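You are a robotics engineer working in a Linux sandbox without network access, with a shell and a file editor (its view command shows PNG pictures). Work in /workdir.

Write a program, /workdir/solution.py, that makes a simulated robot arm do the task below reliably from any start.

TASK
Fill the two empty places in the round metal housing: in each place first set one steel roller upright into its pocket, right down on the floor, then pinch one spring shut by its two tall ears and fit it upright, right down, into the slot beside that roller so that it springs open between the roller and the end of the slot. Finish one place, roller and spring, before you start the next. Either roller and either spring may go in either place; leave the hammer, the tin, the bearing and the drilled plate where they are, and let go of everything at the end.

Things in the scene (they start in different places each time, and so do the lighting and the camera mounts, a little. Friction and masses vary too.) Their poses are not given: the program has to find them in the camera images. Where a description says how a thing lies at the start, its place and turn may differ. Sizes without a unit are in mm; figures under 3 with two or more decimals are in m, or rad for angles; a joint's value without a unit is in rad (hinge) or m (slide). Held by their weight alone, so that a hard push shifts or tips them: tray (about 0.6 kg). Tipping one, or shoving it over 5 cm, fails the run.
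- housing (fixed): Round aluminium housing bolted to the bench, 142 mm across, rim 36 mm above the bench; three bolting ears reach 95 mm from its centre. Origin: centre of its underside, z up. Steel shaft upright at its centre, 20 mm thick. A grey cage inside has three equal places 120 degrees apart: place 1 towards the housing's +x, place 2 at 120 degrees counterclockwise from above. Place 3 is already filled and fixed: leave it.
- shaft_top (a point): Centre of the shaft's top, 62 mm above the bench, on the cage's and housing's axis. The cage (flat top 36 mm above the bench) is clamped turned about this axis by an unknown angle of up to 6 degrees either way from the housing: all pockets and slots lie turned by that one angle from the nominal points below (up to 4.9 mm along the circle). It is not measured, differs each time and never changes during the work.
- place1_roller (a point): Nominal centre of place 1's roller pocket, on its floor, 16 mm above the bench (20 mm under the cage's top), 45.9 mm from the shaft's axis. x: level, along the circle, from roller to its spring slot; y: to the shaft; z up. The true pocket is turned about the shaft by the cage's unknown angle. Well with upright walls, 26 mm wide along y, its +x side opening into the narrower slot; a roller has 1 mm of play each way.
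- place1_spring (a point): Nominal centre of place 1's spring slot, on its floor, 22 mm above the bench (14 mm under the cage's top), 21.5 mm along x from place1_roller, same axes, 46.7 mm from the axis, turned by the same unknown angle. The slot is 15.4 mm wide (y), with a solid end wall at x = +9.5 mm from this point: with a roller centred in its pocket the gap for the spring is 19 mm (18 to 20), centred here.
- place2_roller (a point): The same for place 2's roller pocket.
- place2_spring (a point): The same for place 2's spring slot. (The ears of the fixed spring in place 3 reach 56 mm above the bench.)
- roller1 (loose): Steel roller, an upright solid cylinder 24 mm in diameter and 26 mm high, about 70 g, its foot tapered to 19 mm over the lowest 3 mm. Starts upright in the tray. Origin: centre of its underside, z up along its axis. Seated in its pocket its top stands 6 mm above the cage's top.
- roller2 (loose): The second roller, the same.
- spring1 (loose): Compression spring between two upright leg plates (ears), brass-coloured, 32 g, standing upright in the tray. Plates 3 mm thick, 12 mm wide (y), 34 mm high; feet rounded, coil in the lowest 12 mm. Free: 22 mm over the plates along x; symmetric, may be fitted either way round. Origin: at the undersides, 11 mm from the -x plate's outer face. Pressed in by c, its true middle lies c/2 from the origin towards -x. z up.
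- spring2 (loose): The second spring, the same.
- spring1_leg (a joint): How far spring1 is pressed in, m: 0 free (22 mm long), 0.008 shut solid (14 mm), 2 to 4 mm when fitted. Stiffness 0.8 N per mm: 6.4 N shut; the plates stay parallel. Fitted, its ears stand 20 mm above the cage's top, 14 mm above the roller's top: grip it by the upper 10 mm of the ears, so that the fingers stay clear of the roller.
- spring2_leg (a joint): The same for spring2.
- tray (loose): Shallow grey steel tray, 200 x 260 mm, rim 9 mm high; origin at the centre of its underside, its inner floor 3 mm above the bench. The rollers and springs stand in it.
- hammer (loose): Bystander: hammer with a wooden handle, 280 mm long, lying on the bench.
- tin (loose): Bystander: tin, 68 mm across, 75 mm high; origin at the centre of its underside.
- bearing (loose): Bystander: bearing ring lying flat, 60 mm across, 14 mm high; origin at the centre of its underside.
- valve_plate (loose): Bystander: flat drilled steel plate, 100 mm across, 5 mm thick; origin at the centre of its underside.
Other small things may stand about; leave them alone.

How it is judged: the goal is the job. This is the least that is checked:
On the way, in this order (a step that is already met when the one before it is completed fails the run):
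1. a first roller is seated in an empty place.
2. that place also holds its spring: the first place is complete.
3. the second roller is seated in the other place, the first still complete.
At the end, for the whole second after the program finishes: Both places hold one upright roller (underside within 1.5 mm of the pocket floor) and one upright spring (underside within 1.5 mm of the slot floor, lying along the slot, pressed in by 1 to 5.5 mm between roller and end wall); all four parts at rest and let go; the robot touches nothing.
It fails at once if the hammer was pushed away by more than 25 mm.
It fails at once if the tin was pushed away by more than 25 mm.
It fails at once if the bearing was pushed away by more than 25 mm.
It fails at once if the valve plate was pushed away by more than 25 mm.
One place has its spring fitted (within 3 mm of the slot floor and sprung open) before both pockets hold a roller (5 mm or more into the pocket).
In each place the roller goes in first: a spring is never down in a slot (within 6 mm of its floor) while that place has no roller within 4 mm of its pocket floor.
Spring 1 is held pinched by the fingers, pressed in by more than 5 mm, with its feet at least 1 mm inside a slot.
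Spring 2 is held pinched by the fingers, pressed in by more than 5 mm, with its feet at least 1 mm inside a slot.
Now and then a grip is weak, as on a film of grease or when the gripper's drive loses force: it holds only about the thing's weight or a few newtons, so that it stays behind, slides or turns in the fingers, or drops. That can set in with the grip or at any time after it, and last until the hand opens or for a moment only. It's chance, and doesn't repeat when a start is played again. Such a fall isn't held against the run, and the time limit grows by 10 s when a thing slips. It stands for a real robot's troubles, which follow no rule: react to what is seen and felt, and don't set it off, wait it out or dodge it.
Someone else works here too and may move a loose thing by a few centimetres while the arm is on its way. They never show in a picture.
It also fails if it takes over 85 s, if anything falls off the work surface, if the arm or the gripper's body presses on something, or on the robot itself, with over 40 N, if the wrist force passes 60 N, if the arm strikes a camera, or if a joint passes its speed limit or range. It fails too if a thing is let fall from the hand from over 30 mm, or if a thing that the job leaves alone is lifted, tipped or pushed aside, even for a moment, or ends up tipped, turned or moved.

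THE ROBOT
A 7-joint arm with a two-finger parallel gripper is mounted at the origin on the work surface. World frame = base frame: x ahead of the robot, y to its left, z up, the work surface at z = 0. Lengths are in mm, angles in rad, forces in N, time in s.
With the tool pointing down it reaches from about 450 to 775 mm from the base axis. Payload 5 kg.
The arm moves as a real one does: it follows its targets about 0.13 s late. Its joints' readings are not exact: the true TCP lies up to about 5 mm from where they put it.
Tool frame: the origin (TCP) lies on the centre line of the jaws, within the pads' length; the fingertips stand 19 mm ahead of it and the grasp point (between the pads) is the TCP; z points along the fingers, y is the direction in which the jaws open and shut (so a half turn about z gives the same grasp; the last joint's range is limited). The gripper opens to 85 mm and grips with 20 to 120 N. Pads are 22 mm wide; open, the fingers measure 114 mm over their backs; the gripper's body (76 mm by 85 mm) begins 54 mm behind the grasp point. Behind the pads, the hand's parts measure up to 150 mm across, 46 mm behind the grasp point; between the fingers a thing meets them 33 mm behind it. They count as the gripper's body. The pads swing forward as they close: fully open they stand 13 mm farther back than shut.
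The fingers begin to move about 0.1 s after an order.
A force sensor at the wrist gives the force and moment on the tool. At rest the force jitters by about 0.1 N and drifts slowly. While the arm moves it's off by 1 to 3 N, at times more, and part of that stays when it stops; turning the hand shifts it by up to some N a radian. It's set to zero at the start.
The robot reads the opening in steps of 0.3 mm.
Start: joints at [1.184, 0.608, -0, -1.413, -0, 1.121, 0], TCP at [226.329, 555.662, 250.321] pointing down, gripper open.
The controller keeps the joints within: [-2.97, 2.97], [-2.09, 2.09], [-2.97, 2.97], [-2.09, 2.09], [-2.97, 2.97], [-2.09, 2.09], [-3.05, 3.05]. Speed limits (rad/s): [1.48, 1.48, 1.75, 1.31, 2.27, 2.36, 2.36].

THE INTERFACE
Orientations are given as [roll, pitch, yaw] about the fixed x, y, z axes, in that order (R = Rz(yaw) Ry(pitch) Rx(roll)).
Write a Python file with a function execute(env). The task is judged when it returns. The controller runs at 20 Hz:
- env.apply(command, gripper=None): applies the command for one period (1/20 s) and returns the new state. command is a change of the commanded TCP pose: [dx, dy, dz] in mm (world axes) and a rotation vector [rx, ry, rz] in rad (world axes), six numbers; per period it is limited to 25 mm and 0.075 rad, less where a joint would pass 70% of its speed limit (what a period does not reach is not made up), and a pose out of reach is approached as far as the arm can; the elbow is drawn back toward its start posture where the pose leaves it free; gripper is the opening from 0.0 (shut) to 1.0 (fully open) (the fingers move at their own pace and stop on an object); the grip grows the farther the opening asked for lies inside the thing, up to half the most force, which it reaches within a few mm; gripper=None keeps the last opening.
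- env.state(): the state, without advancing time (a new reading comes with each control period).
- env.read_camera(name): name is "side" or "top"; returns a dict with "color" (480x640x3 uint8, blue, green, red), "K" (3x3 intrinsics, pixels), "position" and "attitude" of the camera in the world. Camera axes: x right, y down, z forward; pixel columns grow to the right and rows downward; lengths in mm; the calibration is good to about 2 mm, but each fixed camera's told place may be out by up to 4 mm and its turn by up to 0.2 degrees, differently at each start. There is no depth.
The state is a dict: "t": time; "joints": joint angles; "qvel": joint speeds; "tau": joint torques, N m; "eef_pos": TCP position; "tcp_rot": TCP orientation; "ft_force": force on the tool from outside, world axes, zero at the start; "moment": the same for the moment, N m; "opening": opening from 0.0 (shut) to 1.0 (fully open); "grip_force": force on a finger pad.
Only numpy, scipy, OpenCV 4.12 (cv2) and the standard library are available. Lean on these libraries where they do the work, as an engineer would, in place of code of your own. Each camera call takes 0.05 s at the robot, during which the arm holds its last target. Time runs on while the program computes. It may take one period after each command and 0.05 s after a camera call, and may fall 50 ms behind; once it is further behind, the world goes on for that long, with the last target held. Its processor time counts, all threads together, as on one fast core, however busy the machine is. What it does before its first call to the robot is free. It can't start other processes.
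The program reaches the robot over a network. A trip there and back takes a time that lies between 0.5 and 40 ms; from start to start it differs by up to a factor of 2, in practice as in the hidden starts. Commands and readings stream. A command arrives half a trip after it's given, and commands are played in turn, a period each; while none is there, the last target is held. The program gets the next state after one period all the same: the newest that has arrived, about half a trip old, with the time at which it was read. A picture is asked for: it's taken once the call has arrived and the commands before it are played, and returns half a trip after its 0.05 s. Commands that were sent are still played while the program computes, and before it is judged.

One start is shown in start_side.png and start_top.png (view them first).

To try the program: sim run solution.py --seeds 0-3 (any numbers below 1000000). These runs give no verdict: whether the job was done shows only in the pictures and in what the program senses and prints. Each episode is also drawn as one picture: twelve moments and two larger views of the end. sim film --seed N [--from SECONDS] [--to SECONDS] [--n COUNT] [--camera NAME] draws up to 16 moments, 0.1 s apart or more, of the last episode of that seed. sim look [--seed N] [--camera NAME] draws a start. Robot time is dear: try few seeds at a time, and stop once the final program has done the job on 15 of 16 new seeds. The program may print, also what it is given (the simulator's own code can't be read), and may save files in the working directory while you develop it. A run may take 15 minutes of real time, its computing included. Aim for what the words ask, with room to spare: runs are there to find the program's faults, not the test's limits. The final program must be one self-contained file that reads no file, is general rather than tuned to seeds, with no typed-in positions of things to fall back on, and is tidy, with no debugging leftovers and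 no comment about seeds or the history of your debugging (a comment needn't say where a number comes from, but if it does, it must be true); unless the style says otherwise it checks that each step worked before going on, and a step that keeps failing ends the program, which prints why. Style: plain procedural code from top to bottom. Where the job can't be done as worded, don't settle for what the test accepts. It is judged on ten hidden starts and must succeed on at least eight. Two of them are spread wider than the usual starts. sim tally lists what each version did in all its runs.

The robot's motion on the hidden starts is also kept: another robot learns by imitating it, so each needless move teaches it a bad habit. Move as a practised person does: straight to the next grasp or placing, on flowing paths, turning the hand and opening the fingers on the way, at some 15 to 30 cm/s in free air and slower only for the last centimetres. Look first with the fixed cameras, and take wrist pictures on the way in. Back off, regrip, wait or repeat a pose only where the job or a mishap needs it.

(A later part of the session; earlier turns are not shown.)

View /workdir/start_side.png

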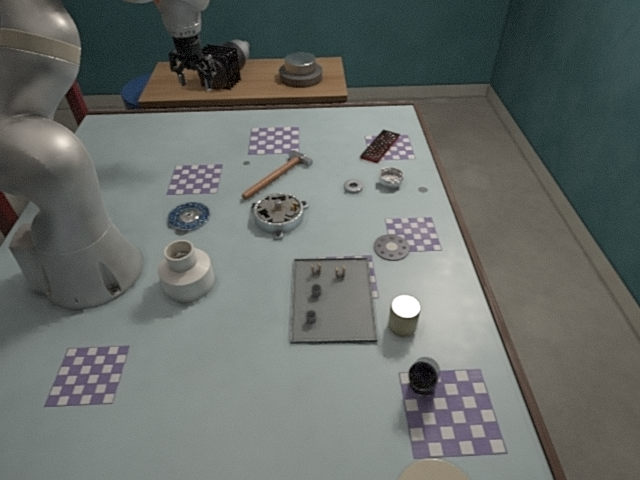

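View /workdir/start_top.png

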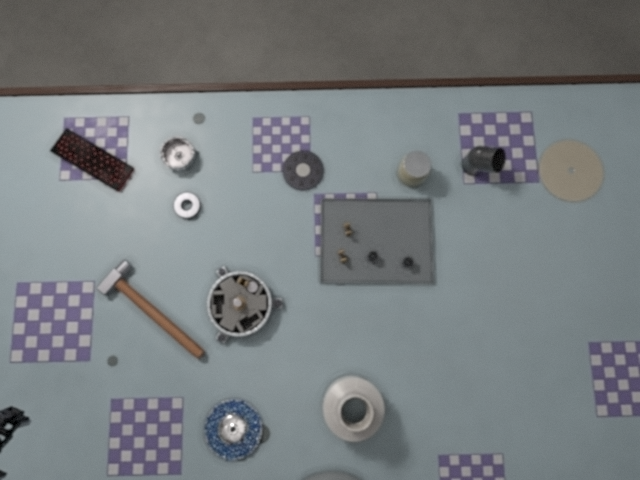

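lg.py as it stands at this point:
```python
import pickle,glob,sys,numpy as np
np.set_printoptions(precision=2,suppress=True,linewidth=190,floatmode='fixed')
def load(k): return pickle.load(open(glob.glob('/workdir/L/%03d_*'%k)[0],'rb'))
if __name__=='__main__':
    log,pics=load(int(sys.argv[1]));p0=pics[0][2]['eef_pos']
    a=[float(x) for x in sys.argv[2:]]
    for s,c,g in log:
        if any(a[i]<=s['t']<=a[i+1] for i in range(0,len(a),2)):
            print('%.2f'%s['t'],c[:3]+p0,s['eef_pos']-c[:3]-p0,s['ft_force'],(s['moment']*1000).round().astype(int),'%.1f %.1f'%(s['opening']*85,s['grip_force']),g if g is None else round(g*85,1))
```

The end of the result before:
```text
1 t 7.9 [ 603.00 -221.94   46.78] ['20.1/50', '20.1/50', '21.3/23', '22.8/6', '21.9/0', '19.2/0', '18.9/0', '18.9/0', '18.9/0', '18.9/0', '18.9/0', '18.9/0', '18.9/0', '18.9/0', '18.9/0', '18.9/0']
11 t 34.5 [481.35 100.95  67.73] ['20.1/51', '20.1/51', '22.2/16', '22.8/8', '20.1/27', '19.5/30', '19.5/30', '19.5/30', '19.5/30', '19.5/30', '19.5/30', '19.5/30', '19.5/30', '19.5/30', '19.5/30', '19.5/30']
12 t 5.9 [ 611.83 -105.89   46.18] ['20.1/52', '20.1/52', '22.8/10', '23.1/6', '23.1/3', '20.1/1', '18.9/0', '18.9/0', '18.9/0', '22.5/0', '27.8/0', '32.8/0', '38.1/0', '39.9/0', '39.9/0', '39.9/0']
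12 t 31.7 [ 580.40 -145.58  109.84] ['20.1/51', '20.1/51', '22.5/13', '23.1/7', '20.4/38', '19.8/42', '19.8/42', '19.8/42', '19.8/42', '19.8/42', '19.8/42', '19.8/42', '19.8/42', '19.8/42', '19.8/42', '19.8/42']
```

```bash
cd /workdir; cat > solution.py <<'E'
"""Fit a roller and then a spring into each of the two empty places of the housing.

The top camera finds the cage and the parts. The side camera sees the hand beside them, once at the tray and
once at the cage, which ties the pictures to the arm's own coordinates. Each part is lowered into its place
by feel and counts as fitted when it has been felt to stand on its floor. Lengths are in mm, forces in N.
"""
import cv2
import numpy as np
from scipy.optimize import least_squares
from scipy.spatial.transform import Rotation

TRAY_FLOOR = 3.0
CAGE_TOP = 36.0
THIRD = 2 * np.pi / 3
WORK_CENTRE = np.array([560.0, 0.0])    # middle of the area that is searched

# channel: the picture it shows best in; seat: its centre in the cage (radial, tangential);
# entry: height of the first thing its foot can meet; depth: how much of its top the pads take;
# approach, squeeze, release: openings of the hand.
KINDS = {
    'roller': dict(channel='grey', height=26.0, seat=(45.0, -9.0), floor=16.0, entry=36.0, depth=5.2,
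                   approach=40.0, squeeze=19.0, release=31.0),
    'spring': dict(channel='brass', height=34.0, seat=(45.0, 12.6), floor=22.0, entry=42.0, depth=9.0,
                   approach=36.0, squeeze=9.5, release=28.0),
}

PERIOD = 0.05
CLEAR_HEIGHT = 80.0                 # the fingertips, or a carried part's foot, travel above everything on the way
WRIST_RANGE = 2.8
SENSOR_LEVER = 0.235                # m from the force sensor to a held part's foot
FIRM_GRIP = 25.0
CAGE_AIM = np.array([0.8, 1.0])     # mean offset of the pockets as felt from the pockets as seen


# ---------------------------------------------------------------- geometry and pictures

CIRCLE = np.array([(np.cos(a), np.sin(a), 0) for a in np.arange(20) * np.pi / 10])


def rot2(angle):
    return np.array([[np.cos(angle), -np.sin(angle)], [np.sin(angle), np.cos(angle)]])


def rot3(angle):
    turn = np.eye(3)
    turn[:2, :2] = rot2(angle)
    return turn


def direction_of(xy):
    return np.arctan2(xy[1], xy[0])


def cuboid(xs, ys, zs):
    return np.array([(x, y, z) for x in xs for y in ys for z in zs], float)


def make_view(shot):
    """A picture as brightness and as 'how brass-coloured', with its projection matrix."""
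    turn = Rotation.from_euler('xyz', shot['attitude']).as_matrix()
    position = np.array(shot['position'], float)
    colour = shot['color'].astype(np.float32)
    grey = cv2.transform(colour, np.full((1, 3), 1 / 3))
    brass = cv2.transform(colour, np.array([[-1, 0.3, 0.7]])) / (grey + 30)
    return dict(matrix=shot['K'] @ np.c_[turn.T, -turn.T @ position], position=position, grey=grey, brass=brass)


def project(view, points):
    uvw = np.asarray(points, float) @ view['matrix'][:, :3].T + view['matrix'][:, 3]
    return uvw[..., :2] / uvw[..., 2:]


def rectify(view, image, centre, z, half, scale, angle=0.0):
    """Resample a picture on a level square at height z: columns along its x, rows along its y."""
    size = round(2 * half / scale) + 1
    plane = np.vstack([np.c_[rot2(angle), centre], (0, 0, z), (0, 0, 1)])
    grid = np.array([[scale, 0, -half], [0, scale, -half], [0, 0, 1]])
    return cv2.warpPerspective(image, view['matrix'] @ plane @ grid, (size, size),
                               flags=cv2.INTER_LINEAR | cv2.WARP_INVERSE_MAP, borderMode=cv2.BORDER_REPLICATE)


def level_grid(half, scale):
    """Each pixel's place in a rectified picture, from its middle."""
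    steps = np.linspace(-half, half, round(2 * half / scale) + 1)
    return np.dstack(np.meshgrid(steps, steps))


def window(view, points, margin):
    """The pixel box (column, row, width, height) around some world points."""
    uv = project(view, points)
    low = np.clip(np.floor(uv.min(0)) - margin, 0, (630, 470)).astype(int)
    high = np.clip(np.ceil(uv.max(0)) + margin, 9, (639, 479)).astype(int)
    return (*low, *(high - low + 1))


def crop(image, box):
    return image[box[1]:box[1] + box[3], box[0]:box[0] + box[2]].ravel()


def render(view, solids, box, blur):
    """Draw convex solids, given as (layer, corners) from back to front; returns pixels x 4 layer shares."""
    fine = 6
    canvas = np.zeros((box[3] * fine, box[2] * fine, 4), np.uint8)
    for layer, corners in solids:
        uv = ((project(view, corners) - box[:2] + 0.5) * fine - 0.5) * 16
        cv2.fillConvexPoly(canvas, cv2.convexHull(uv.round().astype(np.int32)),
                           [255 * (k == layer) for k in range(4)], shift=4)
    shares = cv2.resize(canvas, box[2:], interpolation=cv2.INTER_AREA).astype(np.float32) / 255
    return cv2.GaussianBlur(shares, (0, 0), blur).reshape(-1, 4)


def fit_model(view, image, model, start, box, blur, weight=1.0, behind=None):
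    """Fit the solids model(pose) to a picture, each layer taking whatever brightness suits it.

    The background is a smooth ramp, or the picture `behind` under such a ramp. Returns the pose and a quality:
    the share of what the background leaves unexplained that the model explains.
    """
    data = crop(image, box) * weight
    u, v = np.meshgrid(np.linspace(-1, 1, box[2]), np.linspace(-1, 1, box[3]))
    ramp = np.c_[np.ones(u.size), u.ravel(), v.ravel()]
    ground = ramp if behind is None else ramp * crop(behind, box)[:, None]

    def regress(columns):
        columns = columns * np.reshape(weight, (-1, 1))
        gains = np.linalg.solve(columns.T @ columns + 1e-4 * np.eye(columns.shape[1]), columns.T @ data)
        return columns @ gains - data

    def compare(pose):
        layers = render(view, model(pose), box, blur)
        return regress(np.c_[layers, ground * (1 - layers.sum(1, keepdims=True))])

    def slopes(pose):
        return np.array([compare(pose + d) - compare(pose - d) for d in 0.5 * np.eye(len(pose))]).T

    start = np.array(start, float)
    result = least_squares(lambda d: compare(start + 3 * d), 0 * start, lambda d: 3 * slopes(start + 3 * d),
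                           max_nfev=7, ftol=2e-3)
    return start + 3 * result.x, 1 - (result.fun ** 2).sum() / (regress(ground) ** 2).sum()


def peaks(score, places, count, apart):
    """The places of the highest points of a score map that lie at least `apart` from each other."""
    found = []
    for _ in range(count):
        found.append(places[np.unravel_index(np.argmax(score), score.shape)])
        score = np.where(np.linalg.norm(places - found[-1], axis=2) < apart, -np.inf, score)
    return found


def best_match(image, patterns, method):
    """The best of several (angle, pattern) in a square picture: offset from its middle in pixels, and angle."""
    matches = [(*cv2.minMaxLoc(cv2.matchTemplate(image, pattern, method))[1::2], angle, len(pattern))
               for angle, pattern in patterns]
    _, spot, angle, size = max(matches)
    return np.array(spot) + (size - len(image)) / 2, angle


# ---------------------------------------------------------------- the cage

POCKET = cuboid((32, 58), (-22, 1.5), (CAGE_TOP,))
SLOT = cuboid((37.3, 52.7), (0, 22), (CAGE_TOP,))
CORNER_GAP = np.array([(36.6, 30, CAGE_TOP), (56.5, 30, CAGE_TOP), (45.4, 45.2, CAGE_TOP)])


def cage_holes(angle):
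    """The dark openings in the cage's top, around its centre: the two empty places and six corner gaps."""
    places = [(0, hole @ rot3(angle + k * THIRD).T) for k in (0, 1) for hole in (POCKET, SLOT)]
    gaps = [(1, CORNER_GAP * (1, side, 1) @ rot3(angle + k * THIRD).T) for k in (0, 1, 2) for side in (-1, 1)]
    return places + gaps


def cage_pattern(angle, scale):
    half = round(72 / scale)
    pattern = np.zeros((2 * half + 1, 2 * half + 1), np.float32)
    cv2.circle(pattern, (half, half), round(68 / scale), 0.6, round(5 / scale))
    for _, hole in cage_holes(angle):
        outline = cv2.convexHull(((hole[:, :2] / scale + half) * 16).round().astype(np.int32))
        cv2.fillConvexPoly(pattern, outline, -1, shift=4)
    return cv2.GaussianBlur(pattern, (0, 0), 0.8)


def refine_cage(view, centre, angle):
    """Fit the openings to the flat top, leaving out what the shaft and the filled place hide."""
    box = window(view, CIRCLE * 62 + (*centre, CAGE_TOP), 1)
    shaft = np.r_[CIRCLE * 18 + (0, 0, CAGE_TOP), CIRCLE * 14 + (0, 0, 64)]
    filled = cuboid((31, 59), (-24, 25), (CAGE_TOP, 52)) @ rot3(angle + 2 * THIRD).T
    solids = [(0, CIRCLE * 61 + (0, 0, CAGE_TOP)), (1, shaft), (1, filled)]
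    flat = render(view, [(layer, solid + (*centre, 0)) for layer, solid in solids], box, 0.5)[:, 0]
    pose, quality = fit_model(view, view['grey'],
                              lambda p: [(layer, hole + (p[0], p[1], 0)) for layer, hole in cage_holes(p[2] / 45)],
                              (*centre, 45 * angle), box, 0.8, weight=flat)
    if quality < 0.35:
        raise RuntimeError('the housing was not found')
    return pose[:2], pose[2] / 45


def find_cage(top, side):
    """The cage's centre as each camera has it, and the direction of place 1."""
    patterns = [(a, cage_pattern(a, 3.0)) for a in np.radians(np.arange(0, 360, 5))]
    offset, angle = best_match(rectify(top, top['grey'], WORK_CENTRE, CAGE_TOP, 450, 3.0), patterns,
                               cv2.TM_CCOEFF_NORMED)
    centre, angle = refine_cage(top, WORK_CENTRE + offset * 3.0, angle)
    offset, _ = best_match(rectify(side, side['grey'], centre, CAGE_TOP, 92, 2.0),
                           [(angle, cage_pattern(angle, 2.0))], cv2.TM_CCOEFF_NORMED)
    return centre, refine_cage(side, centre + offset * 2.0, angle)[0], angle


def seat_of(scene, name, angle):
    return scene['cage'] + rot2(angle) @ KINDS[name]['seat']


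# ---------------------------------------------------------------- the tray and the parts

# The parts as convex solids on their undersides, each with its layer.
SHAPES = {
    'roller': [(0, np.r_[CIRCLE * 9.5, CIRCLE * 12 + (0, 0, 3), CIRCLE * 12 + (0, 0, 26)]),
               (1, CIRCLE * 12 + (0, 0, 26))],
    'spring': [(1, cuboid((-8, 8), (-4, 4), (2, 11)))]
              + [(layer, cuboid((8 * side, 11 * side), (-6, 6), span))
                 for side in (-1, 1) for layer, span in ((2, (0, 12)), (0, (12, 34)), (3, (33, 34)))],
}


def find_tray(top):
    """Centre and turn of the tray, whose rim shows as a thin dark rectangle."""
    scale, patterns = 4.0, []
    level = np.log(rectify(top, cv2.GaussianBlur(top['grey'], (0, 0), 0.7), WORK_CENTRE, 6, 600, scale) + 10)
    lines = np.minimum(cv2.morphologyEx(level, cv2.MORPH_BLACKHAT, np.ones((5, 5))), 0.1)
    for angle in np.radians(np.arange(0, 180, 2)):
        pattern = np.zeros((91, 91), np.float32)
        for inset, value in ((0, 2), (14, -1), (-14, -1)):
            corners = np.array([(-1, -1), (1, -1), (1, 1), (-1, 1)]) * (96 - inset, 126 - inset) @ rot2(angle).T
            cv2.polylines(pattern, [((corners / scale + 45) * 16).round().astype(np.int32)], True, value, shift=4)
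        pattern = cv2.GaussianBlur(pattern, (0, 0), 0.8)
        patterns.append((angle, pattern / np.abs(pattern).sum()))
    offset, angle = best_match(lines, patterns, cv2.TM_CCORR)
    return WORK_CENTRE + offset * scale, angle


def visible_from(z):
    """The lowest visible height of a part that stands at z: one in its place is sunk in the cage."""
    return CAGE_TOP if z > TRAY_FLOOR else z


def part_solids(view, name, z, pose):
    """A part standing at height z. pose: x, y, ten times its yaw and, for a roller, where its shadow ends."""
    ground, turn = visible_from(z), rot3(pose[2] / 10)
    solids = [(layer, np.maximum(solid @ turn.T + (pose[0], pose[1], z), (-np.inf, -np.inf, ground)))
              for layer, solid in SHAPES[name]]
    if name == 'roller':
        body = solids[0][1]
        return [(2, body + np.outer(body[:, 2] - ground, (pose[3] / 26, pose[4] / 26, -1)))] + solids
    return sorted(solids, key=lambda item: -np.linalg.norm(item[1].mean(0) - view['position']))


def fit_part(view, name, z, starts, empty=None):
    """Fit a part from each starting pose and return the best (pose, quality); `empty` is the view without it."""
    x, y = np.mean(starts, axis=0)[:2]
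    half, tall, blur, free = (25, 17, 0.9, [0, 1, 3, 4]) if name == 'roller' else (18, 34, 1.2, [0, 1, 2])
    box = window(view, cuboid((x - half, x + half), (y - half, y + half), (visible_from(z), z + tall)), 1)
    channel = KINDS[name]['channel']

    def fit_from(start):
        pose = np.array(start, float)

        def model(values):
            pose[free] = values
            return part_solids(view, name, z, pose)

        pose[free], quality = fit_model(view, view[channel], model, pose[free], box, blur,
                                        behind=empty[channel] if empty else None)
        return pose, quality

    return max(map(fit_from, starts), key=lambda fit: fit[1])


def first_guesses(name, xy):
    if name == 'roller':
        return [(*(xy - 2 * way), 0, *(20 * way)) for way in CIRCLE[::4, :2]]
    return [(*xy, 10 * yaw, 0, 0) for yaw in np.radians([0, 60, 120])]


def measure_part(top, side, name, z, starts, stereo, empty=(None, None)):
    """Fit a part in the top picture, then in the side picture, which has it about `stereo` further on."""
    pose, quality = fit_part(top, name, z, starts, empty[0])
    side_pose, side_quality = fit_part(side, name, z, [pose + (*stereo, 0, 0, 0)], empty[1])
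    return dict(name=name, z=z, pose=pose, side_pose=side_pose, view=side, quality=quality, side_quality=side_quality)


def find_parts(top, side, tray, stereo):
    """The two rollers (dark) and the two springs (brass) that stand in the tray."""
    centre, angle = tray
    grid = level_grid(130, 2.0)
    places = centre + grid @ rot2(angle).T
    inside = np.all(np.abs(grid) < (85, 115), axis=2)
    brass = cv2.GaussianBlur(rectify(top, top['brass'], centre, 22, 130, 2.0, angle), (0, 0), 3.5)
    springs = peaks(np.where(inside, brass, -np.inf), places, 2, 28)
    for xy in springs:
        inside &= np.linalg.norm(places - xy, axis=2) > 26
    grey = cv2.GaussianBlur(np.log(rectify(top, top['grey'], centre, 22, 130, 2.0, angle) + 10), (0, 0), 3)
    rollers = peaks(np.where(inside, -grey, -np.inf), places, 2, 34)
    parts = [measure_part(top, side, name, TRAY_FLOOR, first_guesses(name, xy), stereo)
             for name, spots in (('roller', rollers), ('spring', springs)) for xy in spots]
    for part in parts:
        if part['quality'] < 0.45:
            raise RuntimeError(f"a {part['name']} was not found in the tray")
    return parts


def track_part(view, part, parts):
    """Look for a part near where the side camera last saw it: 'there', 'moved' (its pose is updated) or 'gone'."""
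    channel, last = KINDS[part['name']]['channel'], part['side_pose'][:2]
    heading = direction_of(last - view['position'][:2])
    before, now = (cv2.GaussianBlur(rectify(v, v[channel], last, part['z'] + 15, half, 1.5, heading), (0, 0), 1)
                   for v, half in ((part['view'], 27), (view, 102)))
    score = cv2.matchTemplate(now, before[6:-6], cv2.TM_CCOEFF_NORMED)[6:-6]
    shifts = level_grid(75, 1.5) @ rot2(heading).T
    for other in parts:
        if other is not part:
            score[np.linalg.norm(last + shifts - other['side_pose'][:2], axis=2) < 15] = -1
    distance = np.linalg.norm(shifts, axis=2)
    best = np.unravel_index(np.argmax(score + 0.2 * (distance < 3) - 0.001 * distance), score.shape)
    change = np.r_[shifts[best], 0, 0, 0]
    if part['name'] == 'roller':
        if distance[best] < 5 or score[best] < 0.75:    # in the arm's shadow a roller may hardly show
            return 'there'
    else:
        if distance[best] < 2.5 and score[best] > 0.88:
            return 'there'
        starts = [part['side_pose'] + change + (0, 0, turn, 0, 0) for turn in (0, -7, 7)]
        pose, quality = fit_part(view, 'spring', part['z'], starts)
        if score[best] < 0.55 or quality < 0.6:
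            return 'gone'
        change = pose - part['side_pose']
        change[2] = (change[2] + 5 * np.pi) % (10 * np.pi) - 5 * np.pi
        if np.linalg.norm(change) < 3.5:
            return 'there'
    part.update(pose=part['pose'] + change, side_pose=part['side_pose'] + change, view=view)
    return 'moved'


def without_parts(view, parts, key):
    """A view with the parts painted out; `key` names their poses as this camera has them."""
    mask = np.zeros(view['grey'].shape, np.uint8)
    for part in parts:
        for _, solid in part_solids(view, part['name'], part['z'], part[key]):
            cv2.fillConvexPoly(mask, cv2.convexHull(project(view, solid).round().astype(np.int32)), 1)
    keep = 1 - cv2.dilate(mask, np.ones((7, 7))).astype(np.float32)
    painted = dict(view)
    for channel in ('grey', 'brass'):
        fill = cv2.GaussianBlur(view[channel] * keep, (0, 0), 5) / (cv2.GaussianBlur(keep, (0, 0), 5) + 1e-9)
        painted[channel] = np.where(keep, view[channel], fill)
    return painted


def support_height(scene, xy):
    centre, angle = scene['tray']
    if np.linalg.norm(xy - scene['cage']) < 71:
        return CAGE_TOP
    return TRAY_FLOOR if np.all(np.abs(rot2(-angle) @ (xy - centre)) < (100, 130)) else 0.0


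def find_again(scene, top, side, name, angle, arm_bearing):
    """The unfitted parts of one kind, best seen first, from what has changed since the first pictures.

    One that has dropped into the place at `angle` counts too.
    """
    empty = (without_parts(scene['top'], scene['first_parts'], 'pose'),
             without_parts(scene['side'], scene['first_parts'], 'side_pose'))
    if name == 'spring':
        change = top['brass'] - empty[0]['brass']
    else:
        change = np.log(empty[0]['grey'] + 10) - np.log(top['grey'] + 10)
    change = rectify(top, change, WORK_CENTRE, 20, 520, 2.0)
    blobs = cv2.GaussianBlur(change, (0, 0), 3.5) - cv2.GaussianBlur(change, (0, 0), 10)
    places = WORK_CENTRE + level_grid(520, 2.0)
    reach = np.linalg.norm(places, axis=2)
    free = (reach > 420) & (reach < 780) & (np.arctan2(places[..., 1], places[..., 0]) < arm_bearing - 0.33)
    for xy in scene['fitted'] + [part['pose'][:2] for part in scene['parts'] if part['name'] != name]:
        free &= np.linalg.norm(places - xy, axis=2) > 14

    def judge(z, starts):
        stereo = blend(scene, 'stereo', np.array(starts[0][:2]))
        part = measure_part(top, side, name, z, starts, stereo, empty)
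        apart = np.linalg.norm(part['side_pose'][:2] - part['pose'][:2] - stereo)
        part['quality'] = (part['quality'] + part['side_quality']) / 2 - 0.03 * max(apart - 5, 0)
        return part

    seat = seat_of(scene, name, angle)
    seated = judge(KINDS[name]['floor'], [(*seat, 10 * (angle + np.pi / 2), *scene['first_parts'][0]['pose'][3:])])
    found = [seated] if np.linalg.norm(seated['pose'][:2] - seat) < 4 else []
    for xy in peaks(np.where(free, blobs, -np.inf), places, 4, 28):
        z = support_height(scene, xy)
        found.append(judge(z, first_guesses(name, xy + (top['position'][:2] - xy) * z / top['position'][2])))
    parts = []
    for part in sorted(found, key=lambda p: -p['quality']):
        if part['quality'] > 0.3 and all(np.linalg.norm(part['pose'][:2] - p['pose'][:2]) > 20 for p in parts):
            parts.append(part)
    return parts


# ---------------------------------------------------------------- the hand in the side picture

def tip_reach(opening):
    """How far the fingertips stand ahead of the TCP: they swing on 57.5 mm links."""
    return np.sqrt(57.5 ** 2 - (opening / 2 - 5.7) ** 2) - 38.2


def hand_solids(tcp, yaw, opening):
    """The outline of the hand, pointing down: two finger linkages, the body and the wrist."""
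    def link(a, b, radius, half_width):
        ring = CIRCLE[::2, :2] * radius
        return np.array([(x, y, z) for y, z in np.r_[ring + a, ring + b] for x in (-half_width, half_width)])

    pad, tip = opening / 2, tip_reach(opening)
    pivot, drive = np.array([13.2, -83]), np.array([30.6, -89])
    knuckle = np.array([pad + 7.5, tip - 44.5])
    heel = knuckle + (18, -6.5)
    knee = drive + rot2(0.7 - np.arcsin((pad - 5.7) / 57.5)) @ (31.5, -3.8)
    finger = [(2, link(drive, knee, 5, 6)),
              (1, cuboid((-7.8, 7.8), (pad, pad + 6.4), (tip - 37.5, tip))),
              (0, cuboid((-6.1, 6.1), (pad + 6.4, pad + 11.5), (knuckle[1], tip - 9.5))),
              (0, link(pivot, knuckle, 4.9, 11.8)),
              (0, link(knuckle, heel, 4.4, 6.2)),
              (0, link(heel, knee, 4.4, 11.1))]
    body = np.r_[CIRCLE * 35.2 - (0, 0, 155), CIRCLE * 35.2 - (0, 0, 91.6), cuboid((-3.1, 3.1), (-23, 23), (-49.5,))]
    wrist = np.r_[CIRCLE * 45.3 - (0, 0, 167), CIRCLE * 45.3 - (0, 0, 240)]
    solids = [(layer, solid * (1, side, 1)) for layer, solid in finger for side in (-1, 1)] + [(0, body), (3, wrist)]
    turn = rot3(yaw) @ np.diag([1, -1, -1])
    return [(layer, solid @ turn.T + tcp) for layer, solid in solids]


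def find_hand(view, empty, tcp, yaw, opening, guess):
    """How far from `tcp` the side camera sees the hand, on the level; `empty` is its picture without the arm."""
    corners = np.vstack([solid for _, solid in hand_solids(tcp + (*guess, 0), yaw, opening)])
    box = window(view, corners[corners[:, 2] < tcp[2] + 95], 4)
    return fit_model(view, view['grey'], lambda p: hand_solids(tcp + (*p, 0), yaw, opening), guess, box, 0.6,
                     behind=empty['grey'])


# ---------------------------------------------------------------- moving the arm

def step(arm, target, opening=None):
    """Command the pose (x, y, z, yaw) for one period."""
    change = target - arm['target']
    arm['target'] = np.array(target, float)
    arm['state'] = arm['env'].apply([*change[:3], 0, 0, change[3]], gripper=None if opening is None else opening / 85)
    return arm['state']


def at_height(arm, z):
    return np.r_[arm['target'][:2], z, arm['target'][3]]


def hold(arm, periods):
    for _ in range(periods):
        step(arm, arm['target'])


def look(arm, camera):
    return make_view(arm['env'].read_camera(camera))


def stroke(distance, speed, ramp):
    """A stroke with smooth ends: its duration, and its share done as a function of time."""
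    cruise = max(abs(distance) / speed, ramp)

    def run_up(t):
        rising = np.clip(t, 0, ramp)
        return rising / 2 - ramp / (2 * np.pi) * np.sin(np.pi * rising / ramp) + max(t - ramp, 0)

    return cruise + ramp, lambda t: (run_up(t) - run_up(t - cruise)) / cruise


def path(start, goal, height, speed=280):
    """Poses of one flowing move: up to `height`, round the base, and down, the three strokes overlapping."""
    polar = [np.array([np.hypot(p[0], p[1]), direction_of(p), p[3]]) for p in (start, goal)]
    out, around, turn = change = polar[1] - polar[0]
    # Reaching out and turning the hand count as longer ways, which keeps the elbow and wrist within their speeds.
    length = max(np.hypot(out, around * max(polar[0][0], polar[1][0])), abs(out) * speed / 170,
                 max(abs(turn), abs(turn - around)) * speed / 1.25)
    ramp = 0.5 if length > 40 else 0.25
    over_time, over = stroke(length, speed, ramp)
    up_time, up = stroke(height - start[2], 220, 0.3) if start[2] < height + 50 else (over_time, over)
    down_time, down = stroke(height - goal[2], 200, 0.3)
    over_start = 0.4 * up_time if height - start[2] > 15 else 0.0
    down_start = over_start + over_time - min(ramp, 0.42)
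    for t in np.arange(PERIOD, down_start + down_time + PERIOD, PERIOD):
        radius, bearing, yaw = polar[0] + change * over(t - over_start)
        z = start[2] + (height - start[2]) * up(t) - (height - goal[2]) * down(t - down_start)
        yield np.array([radius * np.cos(bearing), radius * np.sin(bearing), z, yaw])


def travel(arm, goal, height, opening=None):
    for pose in path(arm['target'], np.array(goal, float), height):
        step(arm, pose, opening)


def move(arm, goal, speed=170):
    """A short straight move."""
    start = arm['target']
    change = np.array(goal, float) - start
    length = np.linalg.norm(change[:3])
    duration, share = stroke(length, speed, 0.25 if length > 20 else 0.12)
    for t in np.arange(PERIOD, duration + PERIOD, PERIOD):
        step(arm, start + change * share(t))


def descend(arm, z, speed):
    """Go down slowly to z; False, with the pressure taken off, if something is in the way."""
    recent = [arm['state']['ft_force'][2]]
    while arm['target'][2] > z:
        state = step(arm, at_height(arm, max(arm['target'][2] - speed * PERIOD, z)))
        if state['ft_force'][2] - np.median(recent[-6:]) > 6:
            step(arm, at_height(arm, state['eef_pos'][2] + 0.8))
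            return False
        recent.append(state['ft_force'][2])
    return True


def nearest_yaw(yaw, near, spots):
    """The equivalent of a grasp's yaw that lies nearest to `near` and keeps the wrist in range at all spots."""
    options = yaw + np.pi * np.arange(-6, 7)
    strain = np.max([np.abs(options - direction_of(xy)) for xy in spots], axis=0)
    return options[np.argmin(np.abs(options - near) + 100 * (strain > WRIST_RANGE))]


def opening_of(arm):
    return 85 * arm['state']['opening']


def close_on(arm, kind):
    """Close the fingers; True if they then hold a part of this kind firmly."""
    for opening in np.linspace(opening_of(arm), kind['squeeze'], 6)[1:]:
        step(arm, arm['target'], opening)
    hold(arm, 4)
    arm['grip'] = arm['state']['grip_force']
    return arm['grip'] > FIRM_GRIP and opening_of(arm) < kind['squeeze'] + 2.3


def let_go(arm, opening):
    for value in np.linspace(opening_of(arm), opening, 5)[1:]:
        step(arm, arm['target'], value)
    for _ in range(20):
        if opening_of(arm) > opening - 3:
            return
        hold(arm, 1)
    raise RuntimeError('the fingers did not open')


def hand_empty(arm, kind):
    return arm['state']['grip_force'] < 1 and opening_of(arm) < kind['squeeze'] + 1.5


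def grip_weakened(arm):
    """True when the drive has lost force, or the part has slid out towards the fingertips."""
    return arm['state']['grip_force'] < arm['grip'] - 6


# ---------------------------------------------------------------- tying the pictures to the arm

def blend(scene, key, xy):
    """An offset that was measured at the tray and at the cage, for a point at or between them."""
    at_tray, at_cage = scene[key]
    way = scene['cage'] - scene['tray'][0]
    return at_tray + (at_cage - at_tray) * np.clip((xy - scene['tray'][0]) @ way / (way @ way) * 1.4 - 0.2, 0, 1)


def to_arm(scene, xy):
    """Where the arm must go for a point in the top camera's coordinates."""
    return xy + blend(scene, 'stereo', xy) - blend(scene, 'hand', xy)


def grasp_point(scene, part):
    """Where the arm must go for a part, both cameras having a say."""
    xy = part['pose'][:2]
    return to_arm(scene, xy) + 0.4 * (part['side_pose'][:2] - xy - blend(scene, 'stereo', xy))


def sag(xy):
    """How far the hand hangs below the height its joints report, as measured by touching down at several reaches."""
    return 2.6 + 0.0065 * (np.hypot(xy[0], xy[1]) - 600)


def tcp_height(xy, tips, opening):
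    """The TCP height, as the arm reads it, that puts the fingertips at a true height."""
    return tips + tip_reach(opening) + sag(xy)


def foot_offset(xy, kind):
    """The TCP's height, as the arm reads it, above the foot of a part in the hand."""
    return tcp_height(xy, kind['height'] - kind['depth'], kind['squeeze'])


def sight_hand(arm, scene, guess):
    """The side camera's offset from the arm's coordinates, from a picture of the hand at rest."""
    hold(arm, 1)
    view = look(arm, 'side')
    tcp = arm['env'].state()['eef_pos']
    opening = opening_of(arm) + arm['state']['grip_force'] / 18     # the linkage gives under load
    offset, quality = find_hand(view, scene['side'], tcp - (0, 0, sag(tcp)), arm['target'][3], opening, guess)
    if quality > 0.55 and np.linalg.norm(offset - guess) < 14:
        return offset
    print('the hand was not seen clearly; going on by feel')
    return guess


def broadside_yaw(scene, xy):
    """The yaw at which the side camera looks between the fingers, where the hand shows best."""
    return direction_of(xy - scene['side']['position'][:2])


# ---------------------------------------------------------------- picking

def clearance(scene, part, yaw):
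    """Room between the open fingers and whatever stands near the part."""
    obstacles = [(other['pose'][:2], 12.5) for other in scene['parts'] if other is not part]
    obstacles.append((scene['cage'], 72 if part['z'] <= TRAY_FLOOR else 10))
    fingers = (11, KINDS[part['name']]['approach'] / 2 + 14)
    return min(np.linalg.norm(np.maximum(np.abs(rot2(-yaw) @ (xy - part['pose'][:2])) - fingers, 0)) - radius
               for xy, radius in obstacles)


def plan_grasp(arm, scene, part, seat):
    """The cost of taking a part (lack of room, turning of the hand, length of the carry) and the best yaw for it."""
    xy, now = part['pose'][:2], arm['target'][3]
    if part['name'] == 'spring':
        yaws = [nearest_yaw(part['pose'][2] / 10 + np.pi / 2, now, [xy])]
    else:
        yaws = [nearest_yaw(yaw, now, [xy, seat]) for yaw in np.radians(np.arange(0, 180, 6))]

    def cost(yaw):
        value = max(10 - clearance(scene, part, yaw), 0) + abs(yaw - now) + np.linalg.norm(xy - seat) / 100
        return value if 'tray' in scene['sighted'] else value + 8 * np.sin(yaw - broadside_yaw(scene, xy)) ** 2

    return min((cost(yaw), yaw) for yaw in yaws)


def pick(arm, scene, part, seat):
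    """Take a standing part by its top; False if it was not there to be taken."""
    name, kind = part['name'], KINDS[part['name']]
    top = part['z'] + kind['height']
    cruise = tcp_height(part['pose'], max(CLEAR_HEIGHT, top + 30), kind['approach'])

    def above():
        tips = top + (1 if 'tray' in scene['sighted'] else 14)
        return np.r_[grasp_point(scene, part), tcp_height(part['pose'], tips, kind['approach']),
                     plan_grasp(arm, scene, part, seat)[1]]

    # One last look on the way in shows whether someone has moved the part.
    goal, seen = above(), None
    for pose in path(arm['target'], goal, cruise):
        state = step(arm, pose, kind['approach'] if pose[2] > cruise - 25 else None)
        if seen is None and pose[2] > cruise - 45 and np.linalg.norm(state['eef_pos'][:2] - goal[:2]) < 35:
            view = look(arm, 'side')
            seen = track_part(view, part, scene['parts'])
            if seen != 'there':
                break
    if seen == 'gone':
        print(f'the {name} is no longer where it was')
        return False
    if seen == 'moved':
        print(f'the {name} has moved; following it')
        for other in scene['parts']:
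            if other is not part:
                track_part(view, other, scene['parts'])
        travel(arm, above(), max(arm['target'][2], goal[2] + 20), kind['approach'])

    if 'tray' not in scene['sighted']:
        scene['hand'] = [sight_hand(arm, scene, scene['hand'][0])] * 2
        scene['sighted'].add('tray')
        move(arm, np.r_[above()[:3], arm['target'][3]], 80)
    if not descend(arm, part['z'] + foot_offset(part['pose'], kind), 14):
        print(f'a finger came down on something at the {name}')
        return False
    if close_on(arm, kind):
        return True
    print(f'no firm grip on the {name}')
    if hand_empty(arm, kind):
        return False
    let_go(arm, kind['release'])
    return close_on(arm, kind)


# ---------------------------------------------------------------- placing

def carry(arm, goal, height, trouble):
    """Travel with a part in the hand; stops and returns False as soon as trouble() is true."""
    for pose in path(arm['target'], np.array(goal, float), height, speed=220):
        step(arm, pose)
        if trouble():
            return False
    return True


def regrip(arm, scene, part, angle):
    """Set a part that has slipped down on the nearest safe spot and grip it afresh; False if it is lost."""
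    kind = KINDS[part['name']]
    spoke = scene['cage'] + rot2(angle + THIRD / 2) @ (44, 0)
    xy, z = min((grasp_point(scene, part), part['z']), (to_arm(scene, spoke), CAGE_TOP),
                key=lambda spot: np.linalg.norm(spot[0] - arm['target'][:2]))
    offset = foot_offset(xy, kind)
    goal = np.r_[xy, offset + z + kind['depth'] + 1, arm['target'][3]]
    far = np.linalg.norm(xy - arm['target'][:2]) > 8
    if not carry(arm, goal, offset + CLEAR_HEIGHT if far else max(arm['target'][2], goal[2]),
                 lambda: hand_empty(arm, kind)):
        return False
    descend(arm, offset + z, 10)
    let_go(arm, kind['release'])
    return descend(arm, offset + z, 14) and close_on(arm, kind)


def lower(arm, kind, offset):
    """Lower the held part, giving way sideways to whatever guides it.

    Returns how it ended ('floor', 'stuck' or 'loose'), the foot's height, and for 'stuck' the direction
    from the hand's axis in which the foot is propped up.
    """
    forces, moments, feet, prop = [], [], [], np.zeros(2)
    while True:
        state, target = arm['state'], arm['target'].copy()
        foot = state['eef_pos'][2] - offset
        feet.append(foot)

        # The sensor's zero is what it read of late, once the arm had slowed and while nothing touched.
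        if len(forces) < 3 or state['eef_pos'][2] - target[2] > 3:
            forces, moments = forces[-2:] + [state['ft_force']], moments[-2:] + [state['moment']]
        force = state['ft_force'] - np.median(forces[-8:], axis=0)
        moment = state['moment'] - np.median(moments[-8:], axis=0)
        side = np.array([-moment[1], moment[0]]) / SENSOR_LEVER     # far less noisy than the force reading
        if force[2] < 1.2 and np.linalg.norm(side) < 0.25:
            forces.append(state['ft_force'])
            moments.append(state['moment'])
        touching = force[2] > 2.5
        prop += (side - force[:2]) * max(force[2], 0) ** 2

        if hand_empty(arm, kind) or opening_of(arm) > kind['squeeze'] + 7 or foot < kind['floor'] - 1.0:
            return 'loose', foot, None
        if touching and foot < kind['floor'] + 1.3:
            step(arm, at_height(arm, state['eef_pos'][2] + 0.3))
            step(arm, at_height(arm, state['eef_pos'][2] - 0.05))
            return 'floor', foot, None
        if len(feet) > 10 and feet[-10] - foot < 0.2:
            return 'stuck', foot, prop / (np.linalg.norm(prop) + 1e-9)

        if np.linalg.norm(side) > 0.4:
            target[:2] += side * min(0.12, 0.3 / np.linalg.norm(side))
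        height = target[2] - offset
        inside = height < CAGE_TOP - 3.5
        far_from_contact = height > (kind['floor'] + 2.2 if inside else kind['entry'] + 1.5)
        if touching:
            target[2] = state['eef_pos'][2] + (0.3 if force[2] > 12 else -0.18)
        elif far_from_contact and not grip_weakened(arm):
            target[2] -= 14 * PERIOD
        else:
            target[2] -= (7 if inside else 10) * PERIOD
        step(arm, target)


def insert(arm, scene, name, angle):
    """Bring the held part down on its floor, feeling about for the opening if it lands beside it.

    False if the grip fails before the part is in its place.
    """
    kind = KINDS[name]
    offset = foot_offset(arm['target'], kind)
    aim = arm['target'][:2].copy()
    untried = [radius * way for radius, ways in ((3.5, CIRCLE[::5]), (5, CIRCLE[2::5]), (7, CIRCLE[::2]))
               for way in ways[:, :2] @ rot2(angle).T]
    for _ in range(12):
        result, foot, prop = lower(arm, kind, offset)
        if result == 'floor':
            if name == 'roller':
                scene['hand'][1] = scene['hand'][1] - 0.6 * (arm['target'][:2] - aim)
            return True
        if result == 'loose' and foot > CAGE_TOP - 2:
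            return False
        if result == 'loose' or foot < kind['floor'] + kind['depth'] + 0.5:
            print(f'the {name} slipped on the way down; gripping it again in its place')
            if not hand_empty(arm, kind):
                descend(arm, offset + kind['floor'], 7)
            let_go(arm, kind['release'])
            step(arm, at_height(arm, max(arm['target'][2], offset + kind['floor'] + 0.6)))
            descend(arm, offset + kind['floor'] + 0.6, 12)
            if not close_on(arm, kind):
                return False
            continue
        print(f'the {name} has landed beside its place; feeling for it')
        if name == 'spring' and foot > kind['entry'] - 2:
            prop = rot2(angle) @ (0, -1)    # it stands on the roller
        wanted = arm['target'][:2] - aim - 3.5 * prop
        shift = untried.pop(int(np.argmin([np.linalg.norm(u - wanted) + 0.4 * np.linalg.norm(u) for u in untried])))
        clear = offset + max(foot, kind['entry']) + 1.5
        move(arm, at_height(arm, clear), 60)
        move(arm, (*(aim + shift), clear, arm['target'][3]), 60)
    raise RuntimeError(f'the {name} does not go into its place')


def place(arm, scene, part, angle):
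    """Carry the held part to its place, seat it and let go; False if it was lost."""
    name, kind = part['name'], KINDS[part['name']]
    seat = seat_of(scene, name, angle)
    offset = foot_offset(seat, kind)
    for _ in range(3):
        yaw = arm['target'][3]
        if name == 'spring':
            yaw = nearest_yaw(angle, yaw, [seat])
        elif 'cage' not in scene['sighted']:
            broadside = nearest_yaw(broadside_yaw(scene, seat), yaw, [seat])
            yaw = np.clip(yaw, broadside - 0.4, broadside + 0.4)
        goal = (*to_arm(scene, seat), offset + kind['entry'] + 4, yaw)
        if carry(arm, goal, offset + CLEAR_HEIGHT, lambda: grip_weakened(arm)):
            if 'cage' not in scene['sighted']:
                scene['hand'][1] = sight_hand(arm, scene, scene['hand'][0]) - CAGE_AIM
                scene['sighted'].add('cage')
                move(arm, (*to_arm(scene, seat), goal[2] - (0 if grip_weakened(arm) else 2), yaw))
            if insert(arm, scene, name, angle):
                let_go(arm, kind['release'])
                return True
        print(f'the grip on the {name} gave way')
        hold(arm, 4)
        if hand_empty(arm, kind) or not regrip(arm, scene, part, angle):
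            return False
    raise RuntimeError(f'the {name} keeps slipping in the fingers')


def press_home(arm, scene, name, angle):
    """Take hold of a part that has dropped into its place, and make sure that it is right down."""
    kind = KINDS[name]
    seat = seat_of(scene, name, angle)
    grip = foot_offset(seat, kind) + kind['floor'] + 0.6
    travel(arm, (*to_arm(scene, seat), grip + kind['depth'] + 3, nearest_yaw(angle, arm['target'][3], [seat])),
           tcp_height(seat, CLEAR_HEIGHT, 0), kind['release'] + 4)
    done = descend(arm, grip, 10) and close_on(arm, kind) and insert(arm, scene, name, angle)
    let_go(arm, kind['release'])
    return done


# ---------------------------------------------------------------- the job

def survey(arm):
    """Everything the two cameras show while the arm is still out of the way."""
    top, side = look(arm, 'top'), look(arm, 'side')
    cage, side_cage, angle = find_cage(top, side)
    tray = find_tray(top)
    parts = find_parts(top, side, tray, side_cage - cage)
    at_tray = np.mean([part['side_pose'][:2] - part['pose'][:2] for part in parts], axis=0)
    # Places are in the top camera's coordinates. stereo is side camera minus top camera, and hand is side
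    # camera minus arm, each at the tray and at the cage; sighted says where the hand has been measured so far.
    return dict(top=top, side=side, cage=cage, angle=angle, tray=tray, parts=parts, fitted=[],
                first_parts=[dict(part) for part in parts], stereo=[at_tray, side_cage - cage],
                hand=[at_tray / 2] * 2, sighted=set())


def search(arm, scene, name, angle):
    """Swing the arm out of both cameras' way and find the loose parts of one kind again."""
    bearing = max(direction_of(xy) for xy in (arm['target'], scene['cage'], scene['tray'][0])) + 0.52
    height = tcp_height(arm['target'], CLEAR_HEIGHT + 40, 0)
    yaw = np.clip(arm['target'][3], bearing - WRIST_RANGE, bearing + WRIST_RANGE)
    travel(arm, (560 * np.cos(bearing), 560 * np.sin(bearing), height, yaw), height)
    top, side = look(arm, 'top'), look(arm, 'side')
    scene['tray'] = find_tray(top)
    found = find_again(scene, top, side, name, angle, bearing)[:2 - len(scene['fitted']) // 2]
    if not found:
        raise RuntimeError(f'no standing {name} is to be seen; it has fallen over or rolled away')
    scene['parts'] = [part for part in scene['parts'] if part['name'] != name] + found


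def fit_one(arm, scene, name, angle):
    """Fit one roller or spring into the place at `angle`, starting again after a mishap."""
    kind, seat = KINDS[name], seat_of(scene, name, angle)
    must_search, misses = all(part['name'] != name for part in scene['parts']), 0
    for _ in range(5):
        if must_search:
            search(arm, scene, name, angle)
        part = min((p for p in scene['parts'] if p['name'] == name),
                   key=lambda p: (p['z'] != kind['floor'], plan_grasp(arm, scene, p, seat)))
        if part['z'] == kind['floor']:
            held = done = press_home(arm, scene, name, angle)
        else:
            held = pick(arm, scene, part, seat)
            done = held and place(arm, scene, part, angle)
        if done:
            scene['parts'] = [p for p in scene['parts'] if p is not part]
            scene['fitted'].append(seat)
            print(f"{name} fitted at {arm['state']['t']:.1f} s")
            return
        let_go(arm, kind['release'])
        misses += not held
        if misses == 3:
            raise RuntimeError(f'the {name} cannot be gripped; it may have fallen over')
        xy = grasp_point(scene, part)
        must_search = not held or np.linalg.norm(arm['state']['eef_pos'][:2] - xy) > 15
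        if not must_search:
            # It stayed behind: draw back just far enough for the side camera to see it.
            height = tcp_height(xy, part['z'] + CLEAR_HEIGHT, 0)
            back = rot2(broadside_yaw(scene, xy)) @ (25, 0)
            travel(arm, (*(xy + back), height, arm['target'][3]), height, kind['approach'])
    raise RuntimeError(f'no {name} could be fitted in five tries')


def execute(env):
    state = env.state()
    arm = dict(env=env, state=state, target=np.r_[state['eef_pos'], state['tcp_rot'][2]], grip=0.0)
    try:
        scene = survey(arm)
        for angle in (scene['angle'], scene['angle'] + THIRD):
            for name in ('roller', 'spring'):
                fit_one(arm, scene, name, angle)
    except RuntimeError as problem:
        print('stopped:', problem)
        return
    move(arm, at_height(arm, arm['target'][2] + 60))
    hold(arm, 2)
    print('both places are filled')
E
cat > t2.py <<'E'
from solution import *
import solution as S
from lg import load
import time
np.set_printoptions(precision=1,suppress=True,linewidth=170)
class E:
    def __init__(s,p): s.p=list(p)
    def read_camera(s,n): return s.p.pop(0)[1]
_m=S.measure_part
def m(*a):
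    p=_m(*a)
    if len(a)>6: print('    z',p['z'],p['pose'],'%.2f %.2f'%(p['quality'],p['side_quality']),p['side_pose'][:2]-p['pose'][:2])
    return p
S.measure_part=m
for k in (14,15):
    log,pics=load(k);sc=survey(dict(env=E(pics)))
    T=[j for j,p in enumerate(pics) if p[0]=='top'][1:]
    for j,name in ((T[0],'roller'),(T[1],'spring'),(T[1],'roller')):
        t=time.process_time();print(k,name,seat_of(sc,name,sc['angle']))
        r=find_again(sc,make_view(pics[j][1]),make_view(pics[j+1][1]),name,sc['angle'],direction_of(pics[j][2]['eef_pos']))
        print('  ->',[(p['z'],p['pose'][:2],round(p['quality'],2)) for p in r],round(time.process_time()-t,2))
for k in range(3,14):
    log,pics=load(k);sc=survey(dict(env=E(pics)));out=[]
    for n,im,st,i in pics[2:]:
        if n=='side' and st['eef_pos'][1]<-20 and st['eef_pos'][2]>75:
            p=min(sc['parts'],key=lambda p:np.linalg.norm(p['pose'][:2]-st['eef_pos'][:2]+(0,15)))
            out.append(track_part(make_view(im),dict(p),[q for q in sc['parts'] if q is not p]))
    print(k,out)
E
OMP_NUM_THREADS=1 python3 t2.py
```

```text
14 roller [615.5  -0.1]
    z 16.0 [616.0  -1.8  62.4   4.6  -7.8] -0.18 -2.05 [-4.8 -4.3]
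    z 3.0 [ 530.9 -267.7    0.0   -1.2  -21.1] 0.96 0.97 [-5.5 -2.2]
    z 3.0 [ 580.2 -184.5    0.0  -11.1  -16.9] 0.82 0.83 [-4.7 -1.1]
    z 3.0 [ 483.1 -330.8    0.0   -5.1  -15.3] 0.73 0.57 [-12.9  -2.4]
    z 3.0 [ 473.3 -358.1    0.0    4.1   17.3] 0.65 0.66 [-2.2 -0.4]
  -> [(3.0, array([ 530.9, -267.7]), np.float64(0.97)), (3.0, array([ 580.2, -184.5]), np.float64(0.83)), (3.0, array([ 473.3, -358.1]), np.float64(0.66)), (3.0, array([ 483.1, -330.8]), np.float64(0.58))] 0.5
14 spring [637.1  -1.0]
    z 22.0 [631.9  -0.8  62.1  -1.1 -21.4] 0.19 0.10 [-1.0 -0.4]
    z 3.0 [ 561.6 -240.5    8.9    0.0    0.0] 0.82 0.92 [-6.1 -0.3]
    z 3.0 [ 563.3 -198.1   -0.7    0.0    0.0] 0.80 0.14 [-6.7  1.2]
    z 36.0 [578.6  54.3  -5.3   0.0   0.0] -0.02 -1.61 [-4.8 -2.1]
    z 3.0 [ 546.0 -189.1   22.0    0.0    0.0] 0.41 0.04 [-5.2  2.9]
  -> [(3.0, array([ 561.6, -240.5]), np.float64(0.87)), (3.0, array([ 563.3, -198.1]), np.float64(0.47))] 0.38
14 roller [615.5  -0.1]
    z 16.0 [614.4  -2.0  62.4   6.6 -12.8] 0.04 0.67 [-4.7 -0.2]
    z 3.0 [ 580.2 -184.2    0.0   -9.7  -17.4] 0.83 0.79 [-4.7 -0.9]
    z 3.0 [ 556.0 -256.4    0.0   -7.0   13.1] 0.32 0.79 [-1.3 -6.0]
    z 0.0 [430.6 148.9   0.0  -1.3 -42.6] 0.63 0.52 [ 1.8 11.7]
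    z 3.0 [ 552.7 -224.7    0.0   11.8  -11.1] 0.27 0.29 [-3.7 -3.6]
  -> [(3.0, array([ 580.2, -184.2]), np.float64(0.81)), (3.0, array([ 556.0, -256.4]), np.float64(0.5)), (16.0, array([614.4,  -2.0]), np.float64(0.36)), (0.0, array([430.6, 148.9]), np.float64(0.31))] 0.54
15 roller [628.4  43.7]
    z 16.0 [625.7  43.4  38.7  -4.9   4.6] -0.57 -5.21 [ -0.1 -11.4]
    z 3.0 [ 571.3 -299.5    0.0  -13.3    3.7] 0.96 0.93 [ 0.7 -6.8]
    z 0.0 [612.4 -79.9   0.0  19.4   3.4] 0.35 0.48 [  7.7 -15.0]
    z 3.0 [ 617.3 -288.2    0.0  -13.9  -13.8] 0.55 0.58 [ 0.7 -5.6]
    z 3.0 [ 587.8 -176.3    0.0    3.8   -7.9] 0.73 0.69 [  4.8 -12.1]
  -> [(3.0, array([ 571.3, -299.5]), np.float64(0.95)), (3.0, array([ 587.8, -176.3]), np.float64(0.64)), (3.0, array([ 617.3, -288.2]), np.float64(0.56))] 0.53
15 spring [612.3  29.3]
    z 22.0 [610.8  28.6  38.5 -13.4   3.7] 0.08 0.39 [ 6.1 -4.0]
    z 3.0 [ 629.6 -160.7   15.9    0.0    0.0] 0.83 0.88 [ 0.4 -6.6]
    z 0.0 [624.0 -89.1  14.2   0.0   0.0] 0.75 0.88 [ 3.7 -8.7]
    z 3.0 [ 595.1 -184.4   15.1    0.0    0.0] 0.82 0.92 [-0.7 -5.0]
    z 0.0 [578.3  35.1  10.1   0.0   0.0] 0.15 0.40 [-5.6 -4.4]
  -> [(3.0, array([ 595.1, -184.4]), np.float64(0.87)), (3.0, array([ 629.6, -160.7]), np.float64(0.85)), (0.0, array([624.0, -89.1]), np.float64(0.82))] 0.4
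15 roller [628.4  43.7]
    z 16.0 [625.5  44.2  38.7  -6.3  10.6] 0.14 0.73 [  3.2 -10.5]
    z 0.0 [612.4 -80.0   0.0  19.4   3.4] 0.36 0.26 [ 3.5 -6.5]
    z 3.0 [ 613.3 -157.2    0.0   10.2   18.8] 0.53 0.35 [  1.5 -12.1]
    z 36.0 [623.7  43.3   0.0   5.3   0.5] 0.19 -0.41 [ 2.1 -7.3]
    z 3.0 [ 587.9 -179.2    0.0    7.9   33.7] 0.56 0.38 [ 4.2 -9.8]
  -> [(3.0, array([ 587.9, -179.2]), np.float64(0.46)), (16.0, array([625.5,  44.2]), np.float64(0.43)), (3.0, array([ 613.3, -157.2]), np.float64(0.4)), (0.0, array([612.4, -80.0]), np.float64(0.31))] 0.51
3 ['there']
4 ['there']
5 ['there']
6 ['there']
7 ['there', 'there', 'there', 'there']
8 ['there', 'there', 'there', 'there']
9 ['there', 'there', 'there', 'there']
10 ['there', 'there', 'there', 'there']
11 ['there', 'there', 'there', 'there']
12 ['there', 'there', 'there', 'there', 'there']
13 ['there', 'there', 'there', 'there']
```

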